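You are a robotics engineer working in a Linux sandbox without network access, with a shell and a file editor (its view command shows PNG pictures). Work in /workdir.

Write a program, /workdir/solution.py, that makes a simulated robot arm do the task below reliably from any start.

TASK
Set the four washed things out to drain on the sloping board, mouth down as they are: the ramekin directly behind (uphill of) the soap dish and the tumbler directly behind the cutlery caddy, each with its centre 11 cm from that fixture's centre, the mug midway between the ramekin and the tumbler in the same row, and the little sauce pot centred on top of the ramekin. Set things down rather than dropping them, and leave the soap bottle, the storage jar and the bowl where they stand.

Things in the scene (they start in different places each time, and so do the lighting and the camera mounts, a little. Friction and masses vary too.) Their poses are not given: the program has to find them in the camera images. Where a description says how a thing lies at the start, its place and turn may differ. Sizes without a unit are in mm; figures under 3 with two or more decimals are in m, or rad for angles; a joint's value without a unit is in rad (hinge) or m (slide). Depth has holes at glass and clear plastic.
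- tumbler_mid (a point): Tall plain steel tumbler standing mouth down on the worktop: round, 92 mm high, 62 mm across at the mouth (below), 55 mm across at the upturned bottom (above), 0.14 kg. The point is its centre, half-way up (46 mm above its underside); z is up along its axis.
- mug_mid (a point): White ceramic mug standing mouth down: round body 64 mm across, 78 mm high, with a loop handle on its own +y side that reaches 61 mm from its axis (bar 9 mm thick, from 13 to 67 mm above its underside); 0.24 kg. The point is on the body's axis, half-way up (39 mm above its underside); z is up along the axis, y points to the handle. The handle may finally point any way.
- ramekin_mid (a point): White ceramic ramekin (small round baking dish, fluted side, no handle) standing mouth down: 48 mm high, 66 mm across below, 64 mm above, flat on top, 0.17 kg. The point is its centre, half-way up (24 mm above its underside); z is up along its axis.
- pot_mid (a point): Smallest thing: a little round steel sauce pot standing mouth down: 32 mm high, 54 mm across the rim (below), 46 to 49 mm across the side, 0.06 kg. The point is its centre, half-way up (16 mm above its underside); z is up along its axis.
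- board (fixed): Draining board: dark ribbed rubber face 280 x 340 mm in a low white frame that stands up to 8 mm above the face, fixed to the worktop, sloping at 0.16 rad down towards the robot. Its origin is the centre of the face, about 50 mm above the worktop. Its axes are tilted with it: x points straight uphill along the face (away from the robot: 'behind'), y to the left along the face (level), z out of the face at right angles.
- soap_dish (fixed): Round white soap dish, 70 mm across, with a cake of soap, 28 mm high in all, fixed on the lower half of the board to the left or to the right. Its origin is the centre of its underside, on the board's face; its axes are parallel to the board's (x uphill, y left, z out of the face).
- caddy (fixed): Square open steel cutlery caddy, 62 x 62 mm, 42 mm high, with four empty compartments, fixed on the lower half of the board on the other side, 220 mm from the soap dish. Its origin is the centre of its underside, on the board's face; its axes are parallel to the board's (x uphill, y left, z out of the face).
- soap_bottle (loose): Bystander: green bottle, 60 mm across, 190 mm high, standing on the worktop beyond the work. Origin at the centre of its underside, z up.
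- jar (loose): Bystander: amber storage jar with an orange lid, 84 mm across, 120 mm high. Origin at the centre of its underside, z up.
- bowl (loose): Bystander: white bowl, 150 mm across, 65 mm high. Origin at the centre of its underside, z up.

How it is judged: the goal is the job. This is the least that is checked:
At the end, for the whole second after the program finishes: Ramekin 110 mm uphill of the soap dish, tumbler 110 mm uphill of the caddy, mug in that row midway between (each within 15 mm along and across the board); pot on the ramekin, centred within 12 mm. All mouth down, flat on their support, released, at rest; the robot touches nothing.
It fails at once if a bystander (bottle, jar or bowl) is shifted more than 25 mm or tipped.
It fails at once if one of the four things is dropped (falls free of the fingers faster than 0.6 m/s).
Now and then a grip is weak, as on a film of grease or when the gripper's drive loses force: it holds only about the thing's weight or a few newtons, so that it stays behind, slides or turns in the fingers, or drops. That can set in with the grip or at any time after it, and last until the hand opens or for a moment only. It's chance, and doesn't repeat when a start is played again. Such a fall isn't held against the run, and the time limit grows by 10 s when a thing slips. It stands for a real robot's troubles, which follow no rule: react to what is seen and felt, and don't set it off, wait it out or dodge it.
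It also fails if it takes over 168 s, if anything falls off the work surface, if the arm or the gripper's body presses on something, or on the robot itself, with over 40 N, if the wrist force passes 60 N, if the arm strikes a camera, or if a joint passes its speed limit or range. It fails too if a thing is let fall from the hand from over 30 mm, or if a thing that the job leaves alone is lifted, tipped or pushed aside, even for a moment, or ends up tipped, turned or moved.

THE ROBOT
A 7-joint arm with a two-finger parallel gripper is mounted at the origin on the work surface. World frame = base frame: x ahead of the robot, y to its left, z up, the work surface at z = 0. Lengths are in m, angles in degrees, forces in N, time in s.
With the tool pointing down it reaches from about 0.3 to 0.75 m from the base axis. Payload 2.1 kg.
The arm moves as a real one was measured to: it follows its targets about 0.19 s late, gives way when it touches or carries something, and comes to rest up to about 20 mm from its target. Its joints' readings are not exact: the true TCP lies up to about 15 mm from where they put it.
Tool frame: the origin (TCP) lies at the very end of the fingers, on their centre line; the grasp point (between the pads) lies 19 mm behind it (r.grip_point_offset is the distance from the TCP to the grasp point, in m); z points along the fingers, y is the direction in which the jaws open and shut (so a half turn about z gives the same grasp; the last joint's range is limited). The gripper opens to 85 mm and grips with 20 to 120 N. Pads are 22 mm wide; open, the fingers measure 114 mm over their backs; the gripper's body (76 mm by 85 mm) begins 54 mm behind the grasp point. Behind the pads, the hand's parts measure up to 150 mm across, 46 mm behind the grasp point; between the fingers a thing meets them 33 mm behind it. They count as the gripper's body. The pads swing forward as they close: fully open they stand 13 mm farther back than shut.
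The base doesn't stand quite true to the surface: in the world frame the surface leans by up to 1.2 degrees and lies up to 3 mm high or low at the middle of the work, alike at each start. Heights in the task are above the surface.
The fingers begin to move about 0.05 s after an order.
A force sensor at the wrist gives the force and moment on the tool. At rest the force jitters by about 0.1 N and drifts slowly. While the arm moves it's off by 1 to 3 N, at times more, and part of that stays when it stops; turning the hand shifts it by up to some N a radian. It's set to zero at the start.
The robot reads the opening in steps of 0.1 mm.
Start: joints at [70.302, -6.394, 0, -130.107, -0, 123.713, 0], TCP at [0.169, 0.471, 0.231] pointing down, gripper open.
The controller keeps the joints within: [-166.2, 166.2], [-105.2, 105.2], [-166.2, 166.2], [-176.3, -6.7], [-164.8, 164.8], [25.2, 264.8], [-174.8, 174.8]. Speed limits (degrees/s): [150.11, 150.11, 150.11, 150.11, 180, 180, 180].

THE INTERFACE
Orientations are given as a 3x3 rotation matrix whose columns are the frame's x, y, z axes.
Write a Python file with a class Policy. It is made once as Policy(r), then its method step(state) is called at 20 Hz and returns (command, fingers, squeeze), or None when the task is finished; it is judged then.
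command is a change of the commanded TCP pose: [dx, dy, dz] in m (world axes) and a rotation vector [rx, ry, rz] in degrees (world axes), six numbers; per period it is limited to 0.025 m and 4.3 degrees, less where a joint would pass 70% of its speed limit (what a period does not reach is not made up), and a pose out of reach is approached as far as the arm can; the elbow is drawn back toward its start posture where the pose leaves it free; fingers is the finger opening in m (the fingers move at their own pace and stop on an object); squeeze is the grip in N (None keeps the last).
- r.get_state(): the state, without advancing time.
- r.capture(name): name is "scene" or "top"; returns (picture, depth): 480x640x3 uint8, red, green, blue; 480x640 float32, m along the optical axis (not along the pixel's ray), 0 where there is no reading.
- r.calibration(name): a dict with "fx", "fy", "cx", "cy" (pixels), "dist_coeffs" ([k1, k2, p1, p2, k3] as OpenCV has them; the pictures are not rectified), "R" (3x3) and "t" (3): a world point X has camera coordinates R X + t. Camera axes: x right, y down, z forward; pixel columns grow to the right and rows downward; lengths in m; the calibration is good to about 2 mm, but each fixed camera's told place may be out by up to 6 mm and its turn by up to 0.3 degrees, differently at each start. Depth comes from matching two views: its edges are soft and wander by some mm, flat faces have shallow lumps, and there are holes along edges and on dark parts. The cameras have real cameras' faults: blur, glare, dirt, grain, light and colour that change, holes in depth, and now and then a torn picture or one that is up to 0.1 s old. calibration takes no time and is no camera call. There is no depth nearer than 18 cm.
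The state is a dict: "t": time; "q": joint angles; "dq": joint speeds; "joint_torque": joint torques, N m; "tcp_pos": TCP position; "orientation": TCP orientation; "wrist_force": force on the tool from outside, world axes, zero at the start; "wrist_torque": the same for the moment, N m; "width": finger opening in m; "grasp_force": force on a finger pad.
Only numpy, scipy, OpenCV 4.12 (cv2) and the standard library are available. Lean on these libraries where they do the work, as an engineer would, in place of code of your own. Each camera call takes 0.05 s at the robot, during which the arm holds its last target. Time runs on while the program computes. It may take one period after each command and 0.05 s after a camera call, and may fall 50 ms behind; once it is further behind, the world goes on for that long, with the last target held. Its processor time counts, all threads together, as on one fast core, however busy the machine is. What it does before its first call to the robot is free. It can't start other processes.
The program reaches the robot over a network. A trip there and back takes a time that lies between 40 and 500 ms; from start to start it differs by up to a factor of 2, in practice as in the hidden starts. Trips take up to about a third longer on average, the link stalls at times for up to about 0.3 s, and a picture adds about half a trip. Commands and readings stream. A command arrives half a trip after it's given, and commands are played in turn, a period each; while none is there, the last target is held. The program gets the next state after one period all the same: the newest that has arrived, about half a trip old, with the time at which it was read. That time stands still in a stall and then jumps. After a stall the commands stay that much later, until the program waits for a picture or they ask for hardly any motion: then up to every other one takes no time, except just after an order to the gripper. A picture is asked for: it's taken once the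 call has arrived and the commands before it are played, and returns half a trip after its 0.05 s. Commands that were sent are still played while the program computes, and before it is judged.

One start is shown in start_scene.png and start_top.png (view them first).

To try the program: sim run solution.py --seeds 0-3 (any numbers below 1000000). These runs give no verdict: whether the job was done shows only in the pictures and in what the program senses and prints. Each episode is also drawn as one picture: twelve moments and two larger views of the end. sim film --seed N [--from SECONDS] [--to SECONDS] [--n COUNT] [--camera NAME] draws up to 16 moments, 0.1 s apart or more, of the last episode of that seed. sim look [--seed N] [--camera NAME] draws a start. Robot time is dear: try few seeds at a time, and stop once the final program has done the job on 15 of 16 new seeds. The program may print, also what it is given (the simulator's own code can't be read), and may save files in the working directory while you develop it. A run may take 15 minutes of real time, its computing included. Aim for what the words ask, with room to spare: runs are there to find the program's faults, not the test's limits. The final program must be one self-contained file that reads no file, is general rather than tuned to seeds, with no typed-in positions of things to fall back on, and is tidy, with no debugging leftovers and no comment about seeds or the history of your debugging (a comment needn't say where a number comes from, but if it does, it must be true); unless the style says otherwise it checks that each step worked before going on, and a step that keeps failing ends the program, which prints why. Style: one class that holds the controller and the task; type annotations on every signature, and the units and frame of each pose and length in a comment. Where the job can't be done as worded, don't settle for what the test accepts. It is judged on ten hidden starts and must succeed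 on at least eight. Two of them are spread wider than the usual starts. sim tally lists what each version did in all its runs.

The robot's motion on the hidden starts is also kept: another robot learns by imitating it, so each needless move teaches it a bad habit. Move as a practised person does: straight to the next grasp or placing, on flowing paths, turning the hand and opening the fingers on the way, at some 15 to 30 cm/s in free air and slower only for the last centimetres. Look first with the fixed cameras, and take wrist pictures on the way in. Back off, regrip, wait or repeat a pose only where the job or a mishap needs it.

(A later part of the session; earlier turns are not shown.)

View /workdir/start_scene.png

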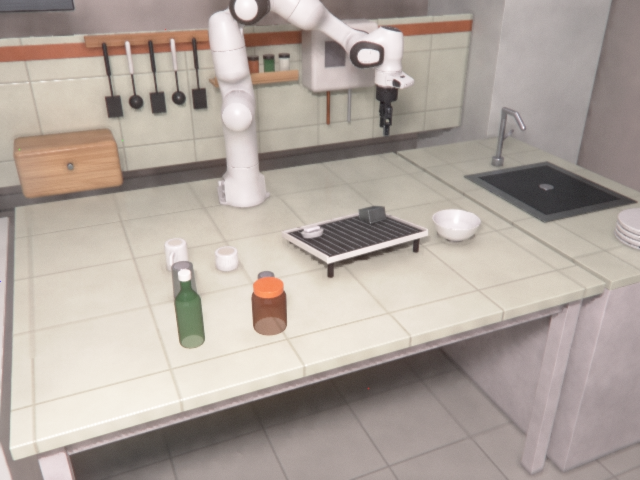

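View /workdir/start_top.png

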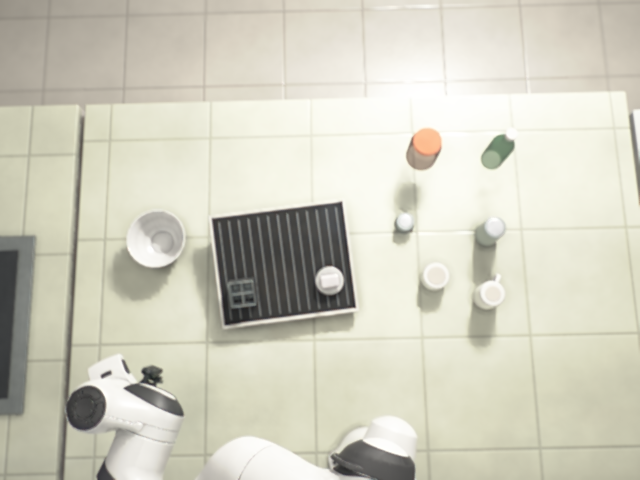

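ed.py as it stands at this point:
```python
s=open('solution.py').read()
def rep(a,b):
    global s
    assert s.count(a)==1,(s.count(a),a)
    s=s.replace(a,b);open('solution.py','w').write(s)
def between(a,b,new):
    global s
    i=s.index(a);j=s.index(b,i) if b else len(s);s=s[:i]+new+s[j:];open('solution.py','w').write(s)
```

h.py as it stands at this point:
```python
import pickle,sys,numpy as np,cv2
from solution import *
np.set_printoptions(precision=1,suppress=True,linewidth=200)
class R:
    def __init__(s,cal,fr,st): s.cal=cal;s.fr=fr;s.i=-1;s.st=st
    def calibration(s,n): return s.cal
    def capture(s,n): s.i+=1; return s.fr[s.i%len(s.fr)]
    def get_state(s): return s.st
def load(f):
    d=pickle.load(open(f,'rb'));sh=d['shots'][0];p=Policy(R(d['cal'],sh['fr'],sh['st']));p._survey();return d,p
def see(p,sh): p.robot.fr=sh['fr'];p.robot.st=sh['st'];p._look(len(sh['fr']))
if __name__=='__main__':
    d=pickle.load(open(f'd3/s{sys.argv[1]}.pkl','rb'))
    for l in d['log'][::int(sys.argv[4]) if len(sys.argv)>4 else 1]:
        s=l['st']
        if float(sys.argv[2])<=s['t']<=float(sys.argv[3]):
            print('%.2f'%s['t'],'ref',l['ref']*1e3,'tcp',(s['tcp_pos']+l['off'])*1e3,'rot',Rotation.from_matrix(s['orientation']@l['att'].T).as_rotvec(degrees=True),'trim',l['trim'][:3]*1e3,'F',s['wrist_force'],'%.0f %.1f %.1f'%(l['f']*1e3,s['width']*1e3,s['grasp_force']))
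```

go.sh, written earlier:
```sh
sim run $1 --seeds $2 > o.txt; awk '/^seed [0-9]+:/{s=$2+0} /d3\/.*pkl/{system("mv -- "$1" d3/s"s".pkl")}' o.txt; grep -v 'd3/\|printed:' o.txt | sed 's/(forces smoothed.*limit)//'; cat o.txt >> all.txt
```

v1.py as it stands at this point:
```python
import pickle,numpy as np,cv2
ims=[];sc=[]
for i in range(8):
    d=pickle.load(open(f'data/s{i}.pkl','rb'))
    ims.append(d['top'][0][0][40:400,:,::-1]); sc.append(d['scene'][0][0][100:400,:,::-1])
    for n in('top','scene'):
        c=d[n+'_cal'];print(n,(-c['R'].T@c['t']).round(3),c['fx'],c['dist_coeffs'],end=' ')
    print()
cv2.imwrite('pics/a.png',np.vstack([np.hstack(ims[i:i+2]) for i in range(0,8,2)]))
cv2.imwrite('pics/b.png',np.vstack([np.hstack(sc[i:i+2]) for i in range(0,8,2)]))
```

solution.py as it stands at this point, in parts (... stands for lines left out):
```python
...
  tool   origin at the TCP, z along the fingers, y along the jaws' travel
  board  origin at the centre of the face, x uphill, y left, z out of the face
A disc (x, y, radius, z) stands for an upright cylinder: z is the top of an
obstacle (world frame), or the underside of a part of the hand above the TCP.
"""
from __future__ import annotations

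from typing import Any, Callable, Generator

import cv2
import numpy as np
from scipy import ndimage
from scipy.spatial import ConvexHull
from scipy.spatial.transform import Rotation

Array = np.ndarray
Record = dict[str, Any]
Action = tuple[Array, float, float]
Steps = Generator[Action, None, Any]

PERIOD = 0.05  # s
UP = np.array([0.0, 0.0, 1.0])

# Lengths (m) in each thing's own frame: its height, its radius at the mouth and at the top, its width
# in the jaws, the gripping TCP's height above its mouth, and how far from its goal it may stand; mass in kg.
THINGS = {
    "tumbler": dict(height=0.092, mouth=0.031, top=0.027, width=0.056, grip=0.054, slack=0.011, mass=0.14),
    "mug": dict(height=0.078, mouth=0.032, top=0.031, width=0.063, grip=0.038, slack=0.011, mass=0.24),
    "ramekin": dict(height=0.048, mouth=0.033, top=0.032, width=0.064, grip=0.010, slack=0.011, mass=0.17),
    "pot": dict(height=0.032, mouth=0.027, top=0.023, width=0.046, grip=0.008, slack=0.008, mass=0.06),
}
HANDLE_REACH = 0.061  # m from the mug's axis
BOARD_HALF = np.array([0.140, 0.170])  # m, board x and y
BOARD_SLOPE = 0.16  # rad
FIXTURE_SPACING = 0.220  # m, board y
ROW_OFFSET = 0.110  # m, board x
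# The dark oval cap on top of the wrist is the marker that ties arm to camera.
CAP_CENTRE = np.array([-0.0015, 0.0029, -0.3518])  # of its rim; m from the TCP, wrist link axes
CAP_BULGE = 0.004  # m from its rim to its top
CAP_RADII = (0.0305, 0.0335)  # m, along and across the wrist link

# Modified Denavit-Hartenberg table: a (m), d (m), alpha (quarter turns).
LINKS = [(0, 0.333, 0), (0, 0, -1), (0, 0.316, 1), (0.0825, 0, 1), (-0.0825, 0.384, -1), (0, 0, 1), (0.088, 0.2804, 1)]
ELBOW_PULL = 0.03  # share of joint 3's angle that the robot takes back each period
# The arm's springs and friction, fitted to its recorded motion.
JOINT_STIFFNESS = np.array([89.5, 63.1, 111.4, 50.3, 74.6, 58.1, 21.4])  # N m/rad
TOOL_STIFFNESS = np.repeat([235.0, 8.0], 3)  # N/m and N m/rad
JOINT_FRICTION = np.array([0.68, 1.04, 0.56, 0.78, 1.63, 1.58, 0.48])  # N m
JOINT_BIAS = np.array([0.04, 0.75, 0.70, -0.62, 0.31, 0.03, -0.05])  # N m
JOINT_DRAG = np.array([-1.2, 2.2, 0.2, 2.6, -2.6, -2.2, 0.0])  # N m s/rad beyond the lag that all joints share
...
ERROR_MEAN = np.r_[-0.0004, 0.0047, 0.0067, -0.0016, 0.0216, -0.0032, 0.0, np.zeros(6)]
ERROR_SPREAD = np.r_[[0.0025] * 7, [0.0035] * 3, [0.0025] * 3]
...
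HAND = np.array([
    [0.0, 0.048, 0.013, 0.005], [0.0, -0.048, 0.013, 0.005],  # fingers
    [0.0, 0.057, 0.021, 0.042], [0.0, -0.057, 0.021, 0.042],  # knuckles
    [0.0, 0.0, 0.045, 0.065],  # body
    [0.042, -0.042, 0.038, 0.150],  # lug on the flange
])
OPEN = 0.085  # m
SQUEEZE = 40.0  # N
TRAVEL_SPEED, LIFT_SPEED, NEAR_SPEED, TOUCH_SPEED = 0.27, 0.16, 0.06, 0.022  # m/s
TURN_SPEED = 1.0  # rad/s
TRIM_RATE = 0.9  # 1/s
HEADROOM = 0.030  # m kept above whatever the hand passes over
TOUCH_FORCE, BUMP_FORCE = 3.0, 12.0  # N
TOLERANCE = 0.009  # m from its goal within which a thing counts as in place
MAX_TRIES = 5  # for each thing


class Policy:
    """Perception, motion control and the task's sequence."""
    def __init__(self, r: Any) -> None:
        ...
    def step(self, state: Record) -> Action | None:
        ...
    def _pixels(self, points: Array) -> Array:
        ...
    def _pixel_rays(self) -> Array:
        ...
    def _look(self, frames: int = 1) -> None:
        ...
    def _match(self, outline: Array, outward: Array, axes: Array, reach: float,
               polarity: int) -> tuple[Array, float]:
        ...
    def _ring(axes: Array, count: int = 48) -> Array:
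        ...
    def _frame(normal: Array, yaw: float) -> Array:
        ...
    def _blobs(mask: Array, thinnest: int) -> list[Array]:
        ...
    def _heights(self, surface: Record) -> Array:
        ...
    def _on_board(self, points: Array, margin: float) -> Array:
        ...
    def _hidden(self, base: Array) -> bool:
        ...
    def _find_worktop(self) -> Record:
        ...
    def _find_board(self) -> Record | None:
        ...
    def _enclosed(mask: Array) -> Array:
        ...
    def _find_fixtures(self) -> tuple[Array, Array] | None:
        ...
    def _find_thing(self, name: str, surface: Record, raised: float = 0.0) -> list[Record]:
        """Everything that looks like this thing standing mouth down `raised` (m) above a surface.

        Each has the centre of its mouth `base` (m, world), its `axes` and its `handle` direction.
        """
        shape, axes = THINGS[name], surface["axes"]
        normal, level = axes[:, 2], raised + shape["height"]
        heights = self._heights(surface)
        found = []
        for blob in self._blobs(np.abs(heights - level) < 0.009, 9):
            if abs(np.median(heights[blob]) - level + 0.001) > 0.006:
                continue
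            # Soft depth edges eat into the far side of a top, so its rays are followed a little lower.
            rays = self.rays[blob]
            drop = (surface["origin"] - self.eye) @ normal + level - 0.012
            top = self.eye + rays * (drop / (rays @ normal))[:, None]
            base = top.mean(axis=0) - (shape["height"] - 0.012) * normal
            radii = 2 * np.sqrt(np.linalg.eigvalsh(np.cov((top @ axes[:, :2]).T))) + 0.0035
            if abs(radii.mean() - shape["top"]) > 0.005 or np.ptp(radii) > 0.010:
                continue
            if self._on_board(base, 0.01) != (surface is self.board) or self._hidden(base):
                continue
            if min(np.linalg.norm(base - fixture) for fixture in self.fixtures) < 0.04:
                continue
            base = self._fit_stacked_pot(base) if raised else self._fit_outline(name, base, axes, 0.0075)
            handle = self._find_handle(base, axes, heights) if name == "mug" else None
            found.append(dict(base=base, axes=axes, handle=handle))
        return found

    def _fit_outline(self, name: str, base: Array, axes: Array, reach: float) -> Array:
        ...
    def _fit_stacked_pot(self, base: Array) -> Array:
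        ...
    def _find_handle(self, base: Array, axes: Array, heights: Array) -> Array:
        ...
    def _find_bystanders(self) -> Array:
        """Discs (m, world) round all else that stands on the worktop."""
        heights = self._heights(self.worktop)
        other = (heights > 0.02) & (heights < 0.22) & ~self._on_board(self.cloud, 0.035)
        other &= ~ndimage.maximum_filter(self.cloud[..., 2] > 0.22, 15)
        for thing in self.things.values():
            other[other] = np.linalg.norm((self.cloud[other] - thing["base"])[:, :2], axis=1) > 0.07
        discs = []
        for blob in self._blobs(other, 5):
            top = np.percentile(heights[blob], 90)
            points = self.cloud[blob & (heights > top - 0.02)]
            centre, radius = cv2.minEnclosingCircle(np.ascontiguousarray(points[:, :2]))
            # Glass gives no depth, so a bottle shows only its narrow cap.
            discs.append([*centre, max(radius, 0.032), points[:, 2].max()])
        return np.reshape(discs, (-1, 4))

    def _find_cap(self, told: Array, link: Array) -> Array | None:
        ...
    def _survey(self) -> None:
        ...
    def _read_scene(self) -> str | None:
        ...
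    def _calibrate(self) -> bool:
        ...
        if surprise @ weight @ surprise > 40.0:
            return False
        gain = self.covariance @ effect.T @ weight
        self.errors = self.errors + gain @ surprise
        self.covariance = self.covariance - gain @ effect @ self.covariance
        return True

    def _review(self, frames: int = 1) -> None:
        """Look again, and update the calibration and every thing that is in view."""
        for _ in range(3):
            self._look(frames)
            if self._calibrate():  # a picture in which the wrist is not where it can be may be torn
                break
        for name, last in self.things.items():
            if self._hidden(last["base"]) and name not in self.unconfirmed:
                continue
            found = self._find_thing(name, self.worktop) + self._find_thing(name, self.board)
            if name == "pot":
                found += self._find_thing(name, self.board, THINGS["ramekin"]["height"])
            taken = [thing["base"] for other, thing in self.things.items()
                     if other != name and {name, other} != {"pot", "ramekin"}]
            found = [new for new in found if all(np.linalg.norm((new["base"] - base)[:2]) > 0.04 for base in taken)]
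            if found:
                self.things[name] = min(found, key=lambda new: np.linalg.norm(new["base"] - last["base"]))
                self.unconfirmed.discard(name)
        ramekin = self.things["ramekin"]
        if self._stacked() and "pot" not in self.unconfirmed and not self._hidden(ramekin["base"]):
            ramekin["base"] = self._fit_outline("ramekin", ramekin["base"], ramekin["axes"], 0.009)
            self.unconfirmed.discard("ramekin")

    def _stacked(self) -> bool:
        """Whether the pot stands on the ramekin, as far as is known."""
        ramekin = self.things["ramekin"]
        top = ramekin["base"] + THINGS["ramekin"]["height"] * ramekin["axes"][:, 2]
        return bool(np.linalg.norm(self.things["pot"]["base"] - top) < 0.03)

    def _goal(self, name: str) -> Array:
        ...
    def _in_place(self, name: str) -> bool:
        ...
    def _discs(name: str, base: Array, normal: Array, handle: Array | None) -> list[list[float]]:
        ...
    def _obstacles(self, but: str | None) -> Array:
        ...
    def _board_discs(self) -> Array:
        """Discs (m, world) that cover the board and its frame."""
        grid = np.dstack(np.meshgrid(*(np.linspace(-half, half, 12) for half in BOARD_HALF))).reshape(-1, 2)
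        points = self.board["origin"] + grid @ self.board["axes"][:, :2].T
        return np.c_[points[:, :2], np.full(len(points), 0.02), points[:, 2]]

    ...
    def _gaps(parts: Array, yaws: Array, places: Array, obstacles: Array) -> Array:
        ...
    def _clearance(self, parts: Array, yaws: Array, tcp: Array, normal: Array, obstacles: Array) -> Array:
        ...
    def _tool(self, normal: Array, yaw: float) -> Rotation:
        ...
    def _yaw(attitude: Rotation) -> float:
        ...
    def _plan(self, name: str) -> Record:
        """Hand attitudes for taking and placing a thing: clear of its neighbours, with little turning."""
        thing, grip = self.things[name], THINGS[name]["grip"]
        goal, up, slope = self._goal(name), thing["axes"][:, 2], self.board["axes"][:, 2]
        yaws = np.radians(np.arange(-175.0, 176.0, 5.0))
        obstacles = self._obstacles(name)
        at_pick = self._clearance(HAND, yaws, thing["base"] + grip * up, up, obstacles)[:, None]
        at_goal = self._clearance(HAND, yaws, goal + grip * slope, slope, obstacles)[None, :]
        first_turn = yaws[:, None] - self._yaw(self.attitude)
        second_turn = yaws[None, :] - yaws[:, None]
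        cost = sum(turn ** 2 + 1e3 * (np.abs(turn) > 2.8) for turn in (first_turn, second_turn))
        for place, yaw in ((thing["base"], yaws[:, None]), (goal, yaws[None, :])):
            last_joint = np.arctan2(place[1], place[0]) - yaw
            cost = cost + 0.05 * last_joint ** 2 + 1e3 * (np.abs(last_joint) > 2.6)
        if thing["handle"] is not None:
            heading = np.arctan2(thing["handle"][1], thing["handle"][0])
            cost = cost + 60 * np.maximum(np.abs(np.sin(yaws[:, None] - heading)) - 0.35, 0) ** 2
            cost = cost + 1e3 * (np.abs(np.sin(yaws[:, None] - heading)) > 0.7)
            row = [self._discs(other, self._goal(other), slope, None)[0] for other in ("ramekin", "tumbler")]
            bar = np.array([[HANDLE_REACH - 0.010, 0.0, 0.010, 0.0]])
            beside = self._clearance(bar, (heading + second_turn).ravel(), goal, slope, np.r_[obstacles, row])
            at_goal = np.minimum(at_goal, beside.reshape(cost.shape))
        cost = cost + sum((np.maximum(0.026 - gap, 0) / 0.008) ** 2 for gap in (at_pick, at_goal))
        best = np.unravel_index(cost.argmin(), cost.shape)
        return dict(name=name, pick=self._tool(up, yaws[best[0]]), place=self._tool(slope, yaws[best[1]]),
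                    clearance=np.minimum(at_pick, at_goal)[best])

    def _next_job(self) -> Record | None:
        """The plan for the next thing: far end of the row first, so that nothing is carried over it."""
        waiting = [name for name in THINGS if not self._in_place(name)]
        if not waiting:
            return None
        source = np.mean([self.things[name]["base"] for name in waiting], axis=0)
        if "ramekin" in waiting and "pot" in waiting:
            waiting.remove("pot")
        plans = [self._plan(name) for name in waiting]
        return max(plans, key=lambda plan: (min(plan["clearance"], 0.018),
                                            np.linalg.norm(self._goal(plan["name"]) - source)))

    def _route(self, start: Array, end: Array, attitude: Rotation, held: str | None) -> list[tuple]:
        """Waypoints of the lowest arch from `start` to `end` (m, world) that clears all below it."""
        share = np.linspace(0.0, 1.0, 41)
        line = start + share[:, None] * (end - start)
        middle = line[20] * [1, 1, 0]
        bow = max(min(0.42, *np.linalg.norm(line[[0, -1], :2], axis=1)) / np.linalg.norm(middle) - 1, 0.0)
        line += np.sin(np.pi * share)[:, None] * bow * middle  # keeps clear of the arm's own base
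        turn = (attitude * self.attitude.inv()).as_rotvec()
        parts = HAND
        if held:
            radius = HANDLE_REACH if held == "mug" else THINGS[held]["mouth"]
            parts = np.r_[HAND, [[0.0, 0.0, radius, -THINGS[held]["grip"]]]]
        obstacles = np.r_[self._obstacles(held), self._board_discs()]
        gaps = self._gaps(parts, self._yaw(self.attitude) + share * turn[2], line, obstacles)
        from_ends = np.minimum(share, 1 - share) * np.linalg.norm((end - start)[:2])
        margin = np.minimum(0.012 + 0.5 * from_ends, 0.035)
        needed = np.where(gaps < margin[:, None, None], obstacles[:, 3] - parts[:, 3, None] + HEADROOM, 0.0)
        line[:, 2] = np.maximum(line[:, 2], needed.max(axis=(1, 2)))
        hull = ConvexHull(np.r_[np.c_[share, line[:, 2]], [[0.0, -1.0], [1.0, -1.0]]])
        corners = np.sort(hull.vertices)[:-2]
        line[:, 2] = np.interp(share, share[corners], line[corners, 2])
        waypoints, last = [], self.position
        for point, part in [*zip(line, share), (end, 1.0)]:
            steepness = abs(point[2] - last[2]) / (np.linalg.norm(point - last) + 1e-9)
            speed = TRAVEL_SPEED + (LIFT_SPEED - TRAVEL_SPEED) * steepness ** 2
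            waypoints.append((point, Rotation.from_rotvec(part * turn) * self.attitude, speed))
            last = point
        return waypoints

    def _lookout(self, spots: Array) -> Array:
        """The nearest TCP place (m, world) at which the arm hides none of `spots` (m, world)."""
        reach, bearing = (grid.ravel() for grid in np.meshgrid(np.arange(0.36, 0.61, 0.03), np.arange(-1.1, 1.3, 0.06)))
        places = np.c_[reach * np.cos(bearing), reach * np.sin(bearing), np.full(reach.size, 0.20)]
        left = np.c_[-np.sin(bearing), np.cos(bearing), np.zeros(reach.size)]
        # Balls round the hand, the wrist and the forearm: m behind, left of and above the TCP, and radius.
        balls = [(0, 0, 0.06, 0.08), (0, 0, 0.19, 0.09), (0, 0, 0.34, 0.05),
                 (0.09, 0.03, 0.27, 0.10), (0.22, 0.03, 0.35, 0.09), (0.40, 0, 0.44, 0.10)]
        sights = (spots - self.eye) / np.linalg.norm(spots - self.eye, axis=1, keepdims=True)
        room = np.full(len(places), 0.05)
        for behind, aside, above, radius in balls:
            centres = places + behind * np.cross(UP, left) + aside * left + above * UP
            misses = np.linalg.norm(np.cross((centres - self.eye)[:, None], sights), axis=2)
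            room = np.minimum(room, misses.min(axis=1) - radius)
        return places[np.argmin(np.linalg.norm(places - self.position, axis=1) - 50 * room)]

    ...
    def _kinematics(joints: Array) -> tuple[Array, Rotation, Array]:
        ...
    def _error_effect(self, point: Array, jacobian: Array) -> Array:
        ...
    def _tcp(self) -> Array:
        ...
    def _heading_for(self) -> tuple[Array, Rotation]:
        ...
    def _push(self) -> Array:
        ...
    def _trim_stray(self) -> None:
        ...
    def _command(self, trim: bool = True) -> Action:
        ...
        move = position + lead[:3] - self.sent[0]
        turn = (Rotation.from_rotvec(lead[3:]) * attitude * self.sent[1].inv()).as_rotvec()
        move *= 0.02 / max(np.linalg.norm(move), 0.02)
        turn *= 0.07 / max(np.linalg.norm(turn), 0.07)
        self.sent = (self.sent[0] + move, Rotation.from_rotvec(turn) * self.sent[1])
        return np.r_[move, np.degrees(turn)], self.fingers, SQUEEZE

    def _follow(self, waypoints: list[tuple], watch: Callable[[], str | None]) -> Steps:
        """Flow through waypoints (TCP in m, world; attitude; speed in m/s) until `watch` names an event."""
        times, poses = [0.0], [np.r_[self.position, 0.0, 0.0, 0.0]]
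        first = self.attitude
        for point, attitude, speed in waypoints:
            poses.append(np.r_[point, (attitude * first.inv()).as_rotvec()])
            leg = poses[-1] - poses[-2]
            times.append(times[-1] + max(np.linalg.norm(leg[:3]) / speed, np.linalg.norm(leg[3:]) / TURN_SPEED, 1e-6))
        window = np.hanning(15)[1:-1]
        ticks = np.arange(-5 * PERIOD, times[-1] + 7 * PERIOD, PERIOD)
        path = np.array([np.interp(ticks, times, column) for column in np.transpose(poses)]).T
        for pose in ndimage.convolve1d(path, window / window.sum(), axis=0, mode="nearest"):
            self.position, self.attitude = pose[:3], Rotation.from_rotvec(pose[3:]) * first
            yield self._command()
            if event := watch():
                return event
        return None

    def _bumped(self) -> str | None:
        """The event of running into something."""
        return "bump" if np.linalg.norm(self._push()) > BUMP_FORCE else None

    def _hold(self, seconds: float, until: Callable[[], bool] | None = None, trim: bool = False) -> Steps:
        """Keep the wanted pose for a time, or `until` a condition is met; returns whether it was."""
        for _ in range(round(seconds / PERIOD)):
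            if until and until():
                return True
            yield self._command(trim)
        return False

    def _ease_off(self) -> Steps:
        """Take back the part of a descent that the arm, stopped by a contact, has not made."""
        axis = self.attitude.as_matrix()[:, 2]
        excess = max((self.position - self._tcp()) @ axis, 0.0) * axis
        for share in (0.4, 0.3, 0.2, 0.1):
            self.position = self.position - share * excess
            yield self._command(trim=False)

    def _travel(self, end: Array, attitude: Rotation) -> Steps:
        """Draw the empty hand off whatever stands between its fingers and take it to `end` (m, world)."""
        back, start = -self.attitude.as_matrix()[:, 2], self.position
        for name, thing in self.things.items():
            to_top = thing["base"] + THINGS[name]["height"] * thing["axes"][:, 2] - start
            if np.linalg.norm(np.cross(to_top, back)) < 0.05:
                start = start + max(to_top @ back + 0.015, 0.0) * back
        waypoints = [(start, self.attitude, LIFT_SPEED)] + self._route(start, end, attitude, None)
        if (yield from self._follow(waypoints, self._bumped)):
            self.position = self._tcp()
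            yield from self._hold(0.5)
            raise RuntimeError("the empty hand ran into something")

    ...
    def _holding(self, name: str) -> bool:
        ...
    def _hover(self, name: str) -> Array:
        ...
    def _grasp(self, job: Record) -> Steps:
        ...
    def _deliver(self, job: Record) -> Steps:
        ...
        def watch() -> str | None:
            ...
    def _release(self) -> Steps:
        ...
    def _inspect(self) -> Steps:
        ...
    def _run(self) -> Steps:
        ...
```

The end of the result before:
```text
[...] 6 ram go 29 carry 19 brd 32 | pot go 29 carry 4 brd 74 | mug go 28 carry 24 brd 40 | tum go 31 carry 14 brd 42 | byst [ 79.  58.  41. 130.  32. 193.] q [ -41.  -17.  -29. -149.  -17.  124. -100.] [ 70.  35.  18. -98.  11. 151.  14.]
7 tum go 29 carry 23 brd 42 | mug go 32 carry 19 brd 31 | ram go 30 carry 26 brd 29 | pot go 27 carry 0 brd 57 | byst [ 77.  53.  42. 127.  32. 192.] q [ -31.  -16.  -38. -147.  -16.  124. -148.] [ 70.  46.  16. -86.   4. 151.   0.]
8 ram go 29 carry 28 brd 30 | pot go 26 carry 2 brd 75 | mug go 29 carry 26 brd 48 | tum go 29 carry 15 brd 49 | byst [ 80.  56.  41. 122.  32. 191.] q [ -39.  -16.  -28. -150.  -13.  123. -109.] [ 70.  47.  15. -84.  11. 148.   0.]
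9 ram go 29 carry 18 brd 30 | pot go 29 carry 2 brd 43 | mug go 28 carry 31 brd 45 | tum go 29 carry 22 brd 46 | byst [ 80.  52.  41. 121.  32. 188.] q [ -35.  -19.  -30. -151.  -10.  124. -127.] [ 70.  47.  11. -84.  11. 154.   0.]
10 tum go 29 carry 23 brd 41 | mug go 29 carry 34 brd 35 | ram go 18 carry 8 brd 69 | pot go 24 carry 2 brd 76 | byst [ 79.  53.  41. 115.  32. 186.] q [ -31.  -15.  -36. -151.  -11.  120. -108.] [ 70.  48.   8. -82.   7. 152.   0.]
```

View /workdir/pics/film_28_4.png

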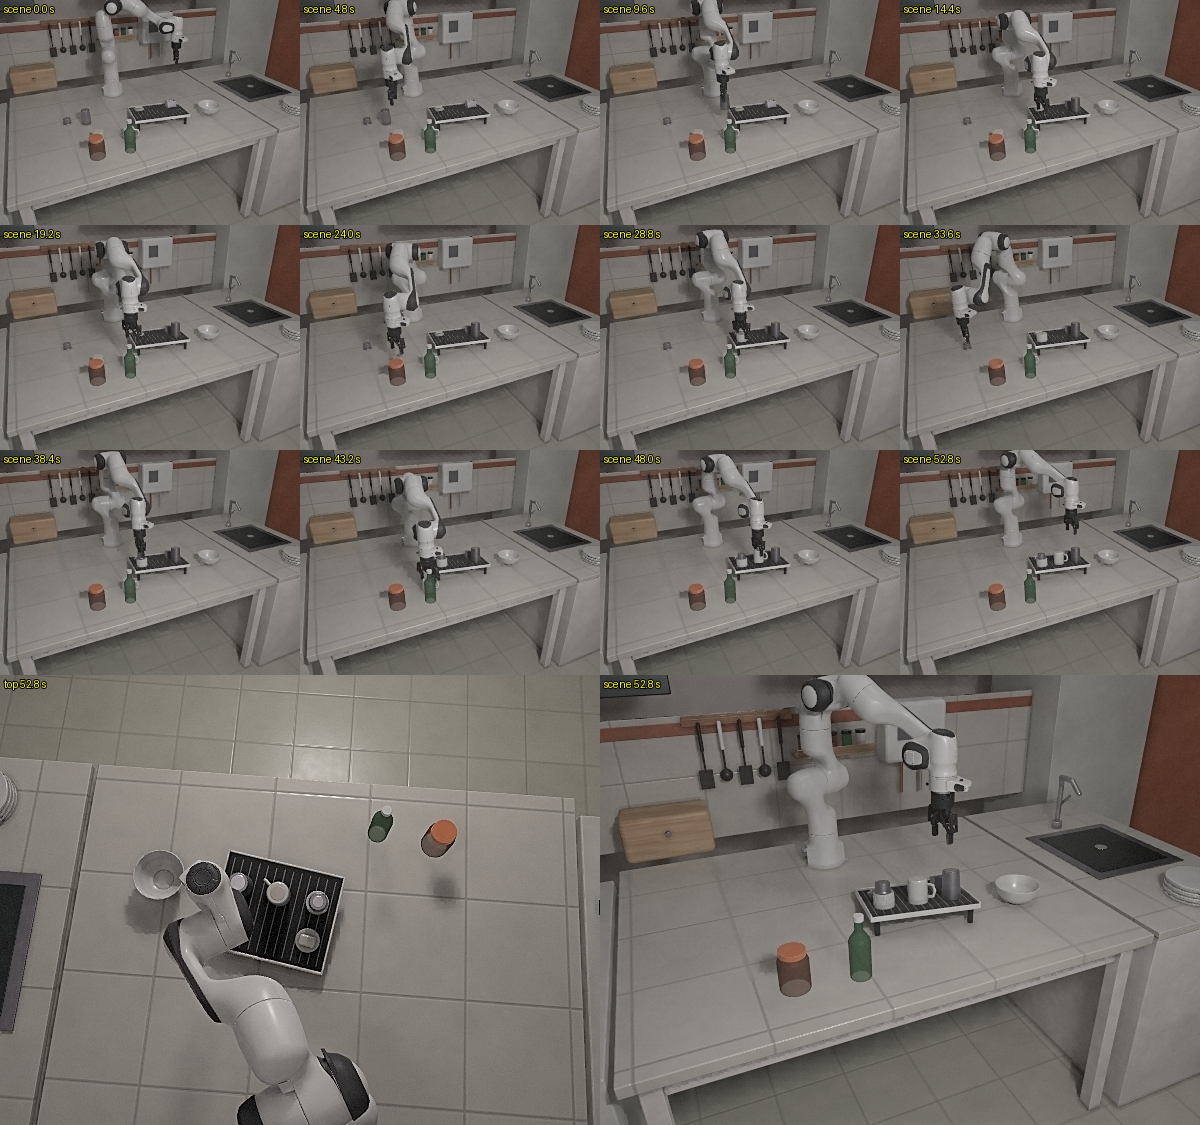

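```bash
cd /workdir; python3 - <<'E'
from ed import *
rep("level + 0.001) > 0.006","level + 0.0013) > 0.007")
rep('''            # Glass gives no depth, so a bottle shows only its narrow cap.
            discs.append([*centre, max(radius, 0.032), points[:, 2].max()])
''','''            # Glass gives no depth, so a bottle's body is assumed under any narrow top.
            discs += [[*centre, radius + 0.004, points[:, 2].max()], [*centre, 0.033, points[:, 2].max() - 0.04]]
''')
between("    def _review(","        ramekin = self.things[\"ramekin\"]\n        if self._stacked",'''    def _sightings(self) -> dict[str, Record]:
        """Each thing that can be made out in the present picture."""
        seen = {}
        for name, last in self.things.items():
            if self._hidden(last["base"]) and name not in self.unconfirmed:
                continue
            taken = [thing["base"] for other, thing in self.things.items() if other not in {name, *self.unconfirmed}]
            found = [new for new in self._find_thing(name, self.worktop) + self._find_thing(name, self.board)
                     if all(np.linalg.norm(new["base"] - base) > 0.04 for base in taken)]
            if name == "pot":
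                found += [new for new in self._find_thing(name, self.board, THINGS["ramekin"]["height"])
                          if self._on_ramekin(new["base"])]
            if found:
                seen[name] = min(found, key=lambda new: np.linalg.norm(new["base"] - last["base"]))
        return seen

    def _missing(self) -> set[str]:
        """The handled things that were not found although the arm does not hide their places."""
        return {name for name in self.unconfirmed if not self._hidden(self.things[name]["base"])}

    def _review(self) -> None:
        """Update the calibration and every thing in view; one picture's surprises are checked with three more."""
        for frames in (1, 3):
            self._look(frames)
            seen = self._sightings()
            moved = any(np.linalg.norm(new["base"] - self.things[name]["base"])
                        > (0.007 if name in self.unconfirmed else 0.004) for name, new in seen.items())
            if self._calibrate() and not moved and self._missing() <= set(seen):
                break
        self.things.update(seen)
        self.unconfirmed -= set(seen)
''')
between("        if self._stacked() and","    def _goal",'''        if "pot" in seen and self._on_ramekin(seen["pot"]["base"]):
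            ramekin["base"] = self._fit_outline("ramekin", ramekin["base"], ramekin["axes"], 0.009)
            self.unconfirmed.discard("ramekin")

    def _on_ramekin(self, base: Array) -> bool:
        """Whether a mouth centred at `base` (m, world) rests on the ramekin."""
        ramekin = self.things["ramekin"]
        top = ramekin["base"] + THINGS["ramekin"]["height"] * ramekin["axes"][:, 2]
        return bool(np.linalg.norm(base - top) < 0.03)

''')
rep("np.full(len(points), 0.02), points[:, 2]]","np.full(len(points), 0.016), points[:, 2] + 0.006]")
rep('''        at_pick = self._clearance(HAND, yaws, thing["base"] + grip * up, up, obstacles)[:, None]
''','''        around = obstacles if self._on_board(thing["base"], 0.01) else np.r_[obstacles, self._board_discs()]
        at_pick = self._clearance(HAND, yaws, thing["base"] + grip * up, up, around)[:, None]
''')
rep('''        source = np.mean(''','''        if "ramekin" in waiting and self._on_ramekin(self.things["pot"]["base"]):
            raise RuntimeError("the ramekin is out of place with the pot on top of it")
        source = np.mean(''')
between("TOUCH_FORCE, BUMP","MAX_TRIES",'''TOUCH_FORCE, FIRM_FORCE = 3.0, 6.0  # N that mean contact: where it is expected, and where it is not
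BUMP_FORCE = np.array([20.0, 20.0, 12.0])  # N, world axes; turning the hand disturbs x and y
''')
between("    def _bumped","    def _hold(",'''    def _bumped(self) -> str | None:
        """The event of running into something."""
        return "bump" if np.linalg.norm(self._push() / BUMP_FORCE) > 1.0 else None

''')
between("    def _travel(",None,'''    def _recoil(self) -> Steps:
        """After a bump, go back to where the hand was a moment before, and a little higher."""
        before = self.readings[-8:][0]["tcp_pos"] + self.offset[:3]
        self.position = self._tcp()
        yield from self._follow([(before + HEADROOM * UP, self.attitude, LIFT_SPEED)])
        yield from self._hold(1.0)

    def _travel(self, end: Array, attitude: Rotation) -> Steps:
        """Draw the empty hand off whatever stands between its fingers and take it to `end` (m, world)."""
        for headroom in (HEADROOM, 3 * HEADROOM):
            back, start = -self.attitude.as_matrix()[:, 2], self.position
            for name, thing in self.things.items():
                to_top = thing["base"] + THINGS[name]["height"] * thing["axes"][:, 2] - start
                if np.linalg.norm(np.cross(to_top, back)) < 0.05:
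                    start = start + max(to_top @ back + 0.015, 0.0) * back
            waypoints = [(start, self.attitude, LIFT_SPEED)] + self._route(start, end, attitude, None, headroom)
            if not (yield from self._follow(waypoints, self._bumped)):
                return
            yield from self._recoil()
        raise RuntimeError("the empty hand keeps running into something")

    # ------------------------------------------------------------ the task

    def _gripping(self, name: str) -> bool:
        """Whether the pads press firmly on something as wide as this thing."""
        return self.state["grasp_force"] > 0.75 * SQUEEZE and abs(self.state["width"] - THINGS[name]["width"]) < 0.006

    def _blocked(self) -> str | None:
        """The event of the open fingers landing on something."""
        return "touch" if self._push()[2] > FIRM_FORCE else self._bumped()

    def _arrived(self) -> bool:
        """Whether the arm is about to rest at the wanted place."""
        return bool(np.linalg.norm(self._heading_for()[0] - self.position) < 0.005)

    def _feel(self, name: str, start: Array | None, target: Array, normal: Array) -> str | None:
        """What befalls a thing while the TCP takes it from `start` to `target` (m, world), if anything."""
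        if self.state["width"] < THINGS[name]["width"] - 0.010:
            return "lost"
        slack = all(reading["grasp_force"] < 0.7 * SQUEEZE for reading in self.readings[-2:])
        if slack and start is not None and np.linalg.norm((self.position - start)[:2]) < 0.01:
            return "weak"
        gap = self._tcp() - target
        needed = TOUCH_FORCE if gap @ normal < 0.005 else FIRM_FORCE
        if np.linalg.norm(np.cross(gap, normal)) < 0.012 and self._push() @ normal > needed:
            return "touch"
        return self._bumped()

    def _grasp(self, job: Record) -> Steps:
        """Come down round a thing and close on it; returns what went wrong, if anything."""
        name = job["name"]
        thing, width = self.things[name], THINGS[name]["width"]
        target = thing["base"] + THINGS[name]["grip"] * thing["axes"][:, 2]  # TCP; m, world
        if (yield from self._follow([(target, job["pick"], NEAR_SPEED)], self._blocked)):
            yield from self._ease_off()
            return "the fingers met something on the way down"
        yield from self._hold(1.0, self._arrived, trim=True)
        while self.fingers > width:
            self.fingers -= 0.004
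            yield self._command()
        self.fingers = width - 0.025
        return None if (yield from self._hold(1.2, partial(self._gripping, name))) else "the fingers got no firm grip"

    def _set_down(self, name: str, way: list[Waypoint], target: Array, normal: Array, start: Array | None) -> Steps:
        """Follow a way, then sink along `normal` past the TCP's `target` (m, world); returns the event felt."""
        attitude = way[-1][1]
        way = way + [(target - 0.025 * normal, attitude, TOUCH_SPEED)]
        event = yield from self._follow(way, partial(self._feel, name, start, target, normal))
        if event == "touch":
            yield from self._ease_off()
        return event

    def _deliver(self, job: Record) -> Steps:
        """Carry the held thing to its goal and lower it until it touches; returns what went wrong, if anything."""
        name, attitude = job["name"], job["place"]
        thing, normal, start = self.things[name], self.board["axes"][:, 2], self.position
        up = thing["axes"][:, 2]
        grip = up @ (self._tcp() - thing["base"])  # m of TCP above the mouth
        aside = job["pick"].as_matrix()[:, 0] @ (self._tcp() - thing["base"])  # m, tool x: not centred by the jaws
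        target = self._goal(name) + grip * normal + aside * attitude.as_matrix()[:, 0]  # TCP; m, world
        self.load = 9.81 * THINGS[name]["mass"]
        for headroom in (HEADROOM, 2 * HEADROOM):
            way = self._route(self.position + 0.025 * up, target + (headroom + 0.005) * normal, attitude, name, headroom)
            way.append((target + 0.010 * normal, attitude, NEAR_SPEED))
            event = yield from self._set_down(name, way, target, normal, start)
            if event != "bump":
                break
            yield from self._recoil()
        else:
            raise RuntimeError(f"the {name} keeps running into something")
        if event == "weak":
            lifted = min((self.position - start) @ up, 0.005)
            yield from self._set_down(name, [(start + lifted * up, job["pick"], NEAR_SPEED)], start, up, None)
            return "the grip went slack, so it was put back"
        if event == "lost":
            self._note_loss(name)
            return "it slipped out of the fingers"
        handle = None if thing["handle"] is None else (attitude * job["pick"].inv()).apply(thing["handle"])
        self.things[name] = dict(base=self._goal(name), axes=self.board["axes"], handle=handle)
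        level = event == "touch" and abs((self._tcp() - target) @ normal) < 0.008
        return None if level else "it did not touch down at the expected height"

    def _note_loss(self, name: str) -> None:
        """Expect a lost thing below the hand, and doubt whatever it may have struck."""
        tcp = self._tcp()
        surface = self.board if self._on_board(tcp, 0.0) else self.worktop
        normal = surface["axes"][:, 2]
        below = tcp - (tcp - surface["origin"]) @ normal / normal[2] * UP  # m, world
        self.things[name] = dict(self.things[name], base=below, axes=surface["axes"])
        self.unconfirmed |= {other for other, thing in self.things.items() if np.linalg.norm(thing["base"] - below) < 0.12}

    def _opened(self, width: float) -> bool:
        """Whether the fingers have let go of something `width` (m) wide."""
        return self.state["width"] > min(width + 0.002, OPEN - 0.002)

    def _release(self) -> Steps:
        """Open the fingers and see that they do."""
        self.fingers, self.load = OPEN, 0.0
        if not (yield from self._hold(3.0, partial(self._opened, self.state["width"]))):
            raise RuntimeError("the fingers do not open")

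    def _inspect(self) -> Steps:
        """Move the arm out of the camera's way and find the things not seen since they were handled."""
        for berth in (0.05, 0.25):
            place = self._lookout(np.array([self.things[name]["base"] for name in self.unconfirmed]), berth)
            bearing = np.arctan2(place[1], place[0])
            yaw = np.clip(self._yaw(self.attitude), bearing - LAST_JOINT_RANGE, bearing + LAST_JOINT_RANGE)
            yield from self._travel(place, self._tool(UP, yaw))
            yield from self._hold(0.2)
            self._review()
            if not self.unconfirmed:
                return
        raise RuntimeError(f"cannot see the {' or the '.join(sorted(self.unconfirmed))} standing mouth down")

    def _run(self) -> Steps:
        """Move each thing in turn; the picture taken above the next one checks the one before."""
        self._survey()
        tries = dict.fromkeys(THINGS, 0)
        while (job := self._next_job()) or self.unconfirmed:
            if not job:
                yield from self._inspect()
                continue
            name, thing = job["name"], self.things[job["name"]]
            tries[name] += 1
            if tries[name] > MAX_TRIES:
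                raise RuntimeError(f"the {name} is still not in place after {MAX_TRIES} tries")
            yield from self._travel(thing["base"] + (THINGS[name]["height"] + 0.022) * thing["axes"][:, 2], job["pick"])
            yield from self._hold(0.2)
            self._review()
            if self._missing():
                yield from self._inspect()
            elif name != "pot" or self._in_place("ramekin"):
                self.unconfirmed.add(name)
                mishap = (yield from self._grasp(job)) or (yield from self._deliver(job))
                yield from self._release()
                if mishap:
                    print(f"{name}: {mishap}")
                    yield from self._inspect()
        print("All four things are in place.")
''')
rep("attitude: Rotation, held: str | None) -> list[tuple]:","attitude: Rotation, held: str | None,\n               headroom: float) -> list[Waypoint]:")
rep("that clears all below it.","that clears all below by `headroom` (m).")
rep("parts[:, 3, None] + HEADROOM","parts[:, 3, None] + headroom")
rep("spots: Array) -> Array:","spots: Array, berth: float) -> Array:")
rep("at which the arm hides none of `spots` (m, world).","that keeps the arm `berth` (m) out of the view of `spots` (m, world).")
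rep("np.full(len(places), 0.05)","np.full(len(places), berth)")
rep("(np.abs(last_joint) > 2.6)","(np.abs(last_joint) > LAST_JOINT_RANGE)")
rep("ELBOW_PULL =","LAST_JOINT_RANGE = 2.6  # rad either way, well inside its limits\nELBOW_PULL =")
rep("waypoints: list[tuple], watch: Callable[[], str | None])","waypoints: list[Waypoint], watch: Callable[[], str | None] | None = None)")
rep("Flow through waypoints (TCP in m, world; attitude; speed in m/s) until `watch` names an event.","Flow through waypoints, rounding their corners, until `watch` names an event; returns that.")
rep("if event := watch():","if watch and (event := watch()):")
rep("Action = tuple[Array, float, float]\n","Action = tuple[Array, float, float]  # pose change (m and degrees, arm), opening (m), squeeze (N)\nWaypoint = tuple[Array, Rotation, float]  # TCP (m, world), tool axes (world), speed towards it (m/s)\n")
rep("from typing","from functools import partial\nfrom typing")
E
cat > sv.py <<'E'
    def _run(s):
        s._survey();return
        yield
E
cat solution.py dbg.py sv.py > cal.py; bash go.sh cal.py 100-131 | grep -i 'stopp\|error\|Trace\|run$'
cat > t4.py <<'E'
from h import *
import time
rows=[]
for i in range(100,132):
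    try: d,p=load(f'd3/s{i}.pkl')
    except Exception as e: print(i,e);continue
    sh=d['shots'][0];dev=[];hd=[]
    T=dict(p.things);pic=p.picture
    for fr in sh['fr']:
        see(p,dict(sh,fr=[fr]));S=p._sightings();dev.append([np.linalg.norm(S[n]['base']-T[n]['base'])*1e3 if n in S else 99 for n in T])
        if 'mug' in S: hd.append(np.degrees(np.arccos(min(1,S['mug']['handle']@T['mug']['handle']))))
    o=[]
    while j:=p._next_job():
        n=j['name'];o.append('%s %d>%d c%d'%(n[:3],np.degrees(p._yaw(j['pick'])),np.degrees(p._yaw(j['place'])),j['clearance']*1e3));h=p.things[n]['handle']
        p.things[n]=dict(base=p._goal(n),axes=p.board['axes'],handle=None if h is None else (j['place']*j['pick'].inv()).apply(h));p.attitude=j['place']
    print(i,len(d['shots']),(p.fixtures[0]-p.board['origin'])@p.board['axes'][:,:2]*1e3,len(p.bystanders),(p.errors!=ERROR_MEAN).any(),np.max(dev,0),round(max(hd)),o)
    f=T['mug'];c=p._pixels(f['base']+.04*UP).astype(int)
    im=cv2.normalize(cv2.resize(pic[c[1]-32:c[1]+32,c[0]-32:c[0]+32,::-1],None,fx=3,fy=3,interpolation=2),None,0,255,32).astype(np.uint8)
    for q in p._pixels(f['base']+np.r_[.075*UP+.031*p._ring(np.eye(3),16),[.055*f['handle']+.06*UP]]): cv2.circle(im,tuple(((q-c+32.5)*3).astype(int).tolist()),1,(0,0,255),-1)
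    rows.append(im)
rows+=[rows[0]*0]*8
cv2.imwrite('pics/a.png',np.vstack([np.hstack(rows[i:i+8]) for i in range(0,32,8)]))
E
python3 t4.py
```

View /workdir/pics/a.png

```text
seed 100: stopped at 1.27 s: the program stopped with an error, or used up its computing time (1.27 s)
    Traceback (most recent call last):
    NameError: name 'TOLERANCE' is not defined
seed 101: stopped at 1.18 s: the program stopped with an error, or used up its computing time (1.18 s, 0.06 s of it while the program computed)
    Traceback (most recent call last):
    NameError: name 'TOLERANCE' is not defined
seed 102: stopped at 1.21 s: the program stopped with an error, or used up its computing time (1.21 s, 0.06 s of it while the program computed)
    Traceback (most recent call last):
    NameError: name 'TOLERANCE' is not defined
seed 103: stopped at 0.86 s: the program stopped with an error, or used up its computing time (0.86 s)
    Traceback (most recent call last):
    NameError: name 'TOLERANCE' is not defined
seed 104: stopped at 1.00 s: the program stopped with an error, or used up its computing time (1.0 s)
    Traceback (most recent call last):
    NameError: name 'TOLERANCE' is not defined
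seed 105: stopped at 1.27 s: the program stopped with an error, or used up its computing time (1.27 s)
    Traceback (most recent call last):
    NameError: name 'TOLERANCE' is not defined
seed 106: stopped at 0.79 s: the program stopped with an error, or used up its computing time (0.79 s)
    Traceback (most recent call last):
    NameError: name 'TOLERANCE' is not defined
seed 107: stopped at 0.85 s: the program stopped with an error, or used up its computing time (0.85 s)
    Traceback (most recent call last):
    NameError: name 'TOLERANCE' is not defined
seed 108: stopped at 0.83 s: the program stopped with an error, or used up its computing time (0.83 s)
    Traceback (most recent call last):
    NameError: name 'TOLERANCE' is not defined
seed 109: stopped at 1.18 s: the program stopped with an error, or used up its computing time (1.18 s)
    Traceback (most recent call last):
    NameError: name 'TOLERANCE' is not defined
seed 110: stopped at 0.73 s: the program stopped with an error, or used up its computing time (0.73 s)
    Traceback (most recent call last):
    NameError: name 'TOLERANCE' is not defined
seed 111: stopped at 0.98 s: the program stopped with an error, or used up its computing time (0.98 s, 0.05 s of it while the program computed)
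    Traceback (most recent call last):
    NameError: name 'TOLERANCE' is not defined
seed 112: stopped at 1.15 s: the program stopped with an error, or used up its computing time (1.15 s)
    Traceback (most recent call last):
    NameError: name 'TOLERANCE' is not defined
seed 113: stopped at 0.94 s: the program stopped with an error, or used up its computing time (0.94 s)
    Traceback (most recent call last):
    NameError: name 'TOLERANCE' is not defined
seed 114: stopped at 1.06 s: the program stopped with an error, or used up its computing time (1.06 s)
    Traceback (most recent call last):
    NameError: name 'TOLERANCE' is not defined
seed 115: stopped at 1.32 s: the program stopped with an error, or used up its computing time (1.32 s)
    Traceback (most recent call last):
    NameError: name 'TOLERANCE' is not defined
seed 116: stopped at 0.82 s: the program stopped with an error, or used up its computing time (0.82 s)
    Traceback (most recent call last):
    NameError: name 'TOLERANCE' is not defined
seed 117: stopped at 1.07 s: the program stopped with an error, or used up its computing time (1.07 s)
    Traceback (most recent call last):
    NameError: name 'TOLERANCE' is not defined
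seed 118: stopped at 0.93 s: the program stopped with an error, or used up its computing time (0.93 s)
    Traceback (most recent call last):
    NameError: name 'TOLERANCE' is not defined
seed 119: stopped at 0.78 s: the program stopped with an error, or used up its computing time (0.78 s)
    Traceback (most recent call last):
    NameError: name 'TOLERANCE' is not defined
seed 120: stopped at 0.90 s: the program stopped with an error, or used up its computing time (0.9 s)
    Traceback (most recent call last):
    NameError: name 'TOLERANCE' is not defined
seed 121: stopped at 0.89 s: the program stopped with an error, or used up its computing time (0.89 s)
    Traceback (most recent call last):
    NameError: name 'TOLERANCE' is not defined
seed 122: stopped at 0.74 s: the program stopped with an error, or used up its computing time (0.74 s)
    Traceback (most recent call last):
    NameError: name 'TOLERANCE' is not defined
seed 123: stopped at 0.77 s: the program stopped with an error, or used up its computing time (0.77 s)
    Traceback (most recent call last):
    NameError: name 'TOLERANCE' is not defined
seed 124: stopped at 0.73 s: the program stopped with an error, or used up its computing time (0.73 s)
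    Traceback (most recent call last):
    NameError: name 'TOLERANCE' is not defined
seed 125: stopped at 0.98 s: the program stopped with an error, or used up its computing time (0.98 s)
    Traceback (most recent call last):
    NameError: name 'TOLERANCE' is not defined
seed 126: stopped at 1.28 s: the program stopped with an error, or used up its computing time (1.28 s)
    Traceback (most recent call last):
    NameError: name 'TOLERANCE' is not defined
seed 127: stopped at 1.01 s: the program stopped with an error, or used up its computing time (1.01 s)
    Traceback (most recent call last):
    NameError: name 'TOLERANCE' is not defined
seed 128: stopped at 0.75 s: the program stopped with an error, or used up its computing time (0.75 s)
    Traceback (most recent call last):
    NameError: name 'TOLERANCE' is not defined
seed 129: stopped at 0.78 s: the program stopped with an error, or used up its computing time (0.78 s)
    Traceback (most recent call last):
    NameError: name 'TOLERANCE' is not defined
seed 130: stopped at 0.74 s: the program stopped with an error, or used up its computing time (0.74 s)
    Traceback (most recent call last):
    NameError: name 'TOLERANCE' is not defined
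seed 131: stopped at 1.16 s: the program stopped with an error, or used up its computing time (1.16 s)
    Traceback (most recent call last):
    NameError: name 'TOLERANCE' is not defined
32 run
mv: cannot stat 'd3/0.09275.pkl': No such file or directory
Traceback (most recent call last):
  File "/workdir/t4.py", line 13, in <module>
    while j:=p._next_job():
             ~~~~~~~~~~~^^
  File "/workdir/solution.py", line 548, in _next_job
    waiting = [name for name in THINGS if not self._in_place(name)]
                                              ~~~~~~~~~~~~~~^^^^^^
  File "/workdir/solution.py", line 464, in _in_place
    return bool(np.linalg.norm(self.things[name]["base"] - self._goal(name)) < TOLERANCE)
                                                                               ^^^^^^^^^
NameError: name 'TOLERANCE' is not defined
```

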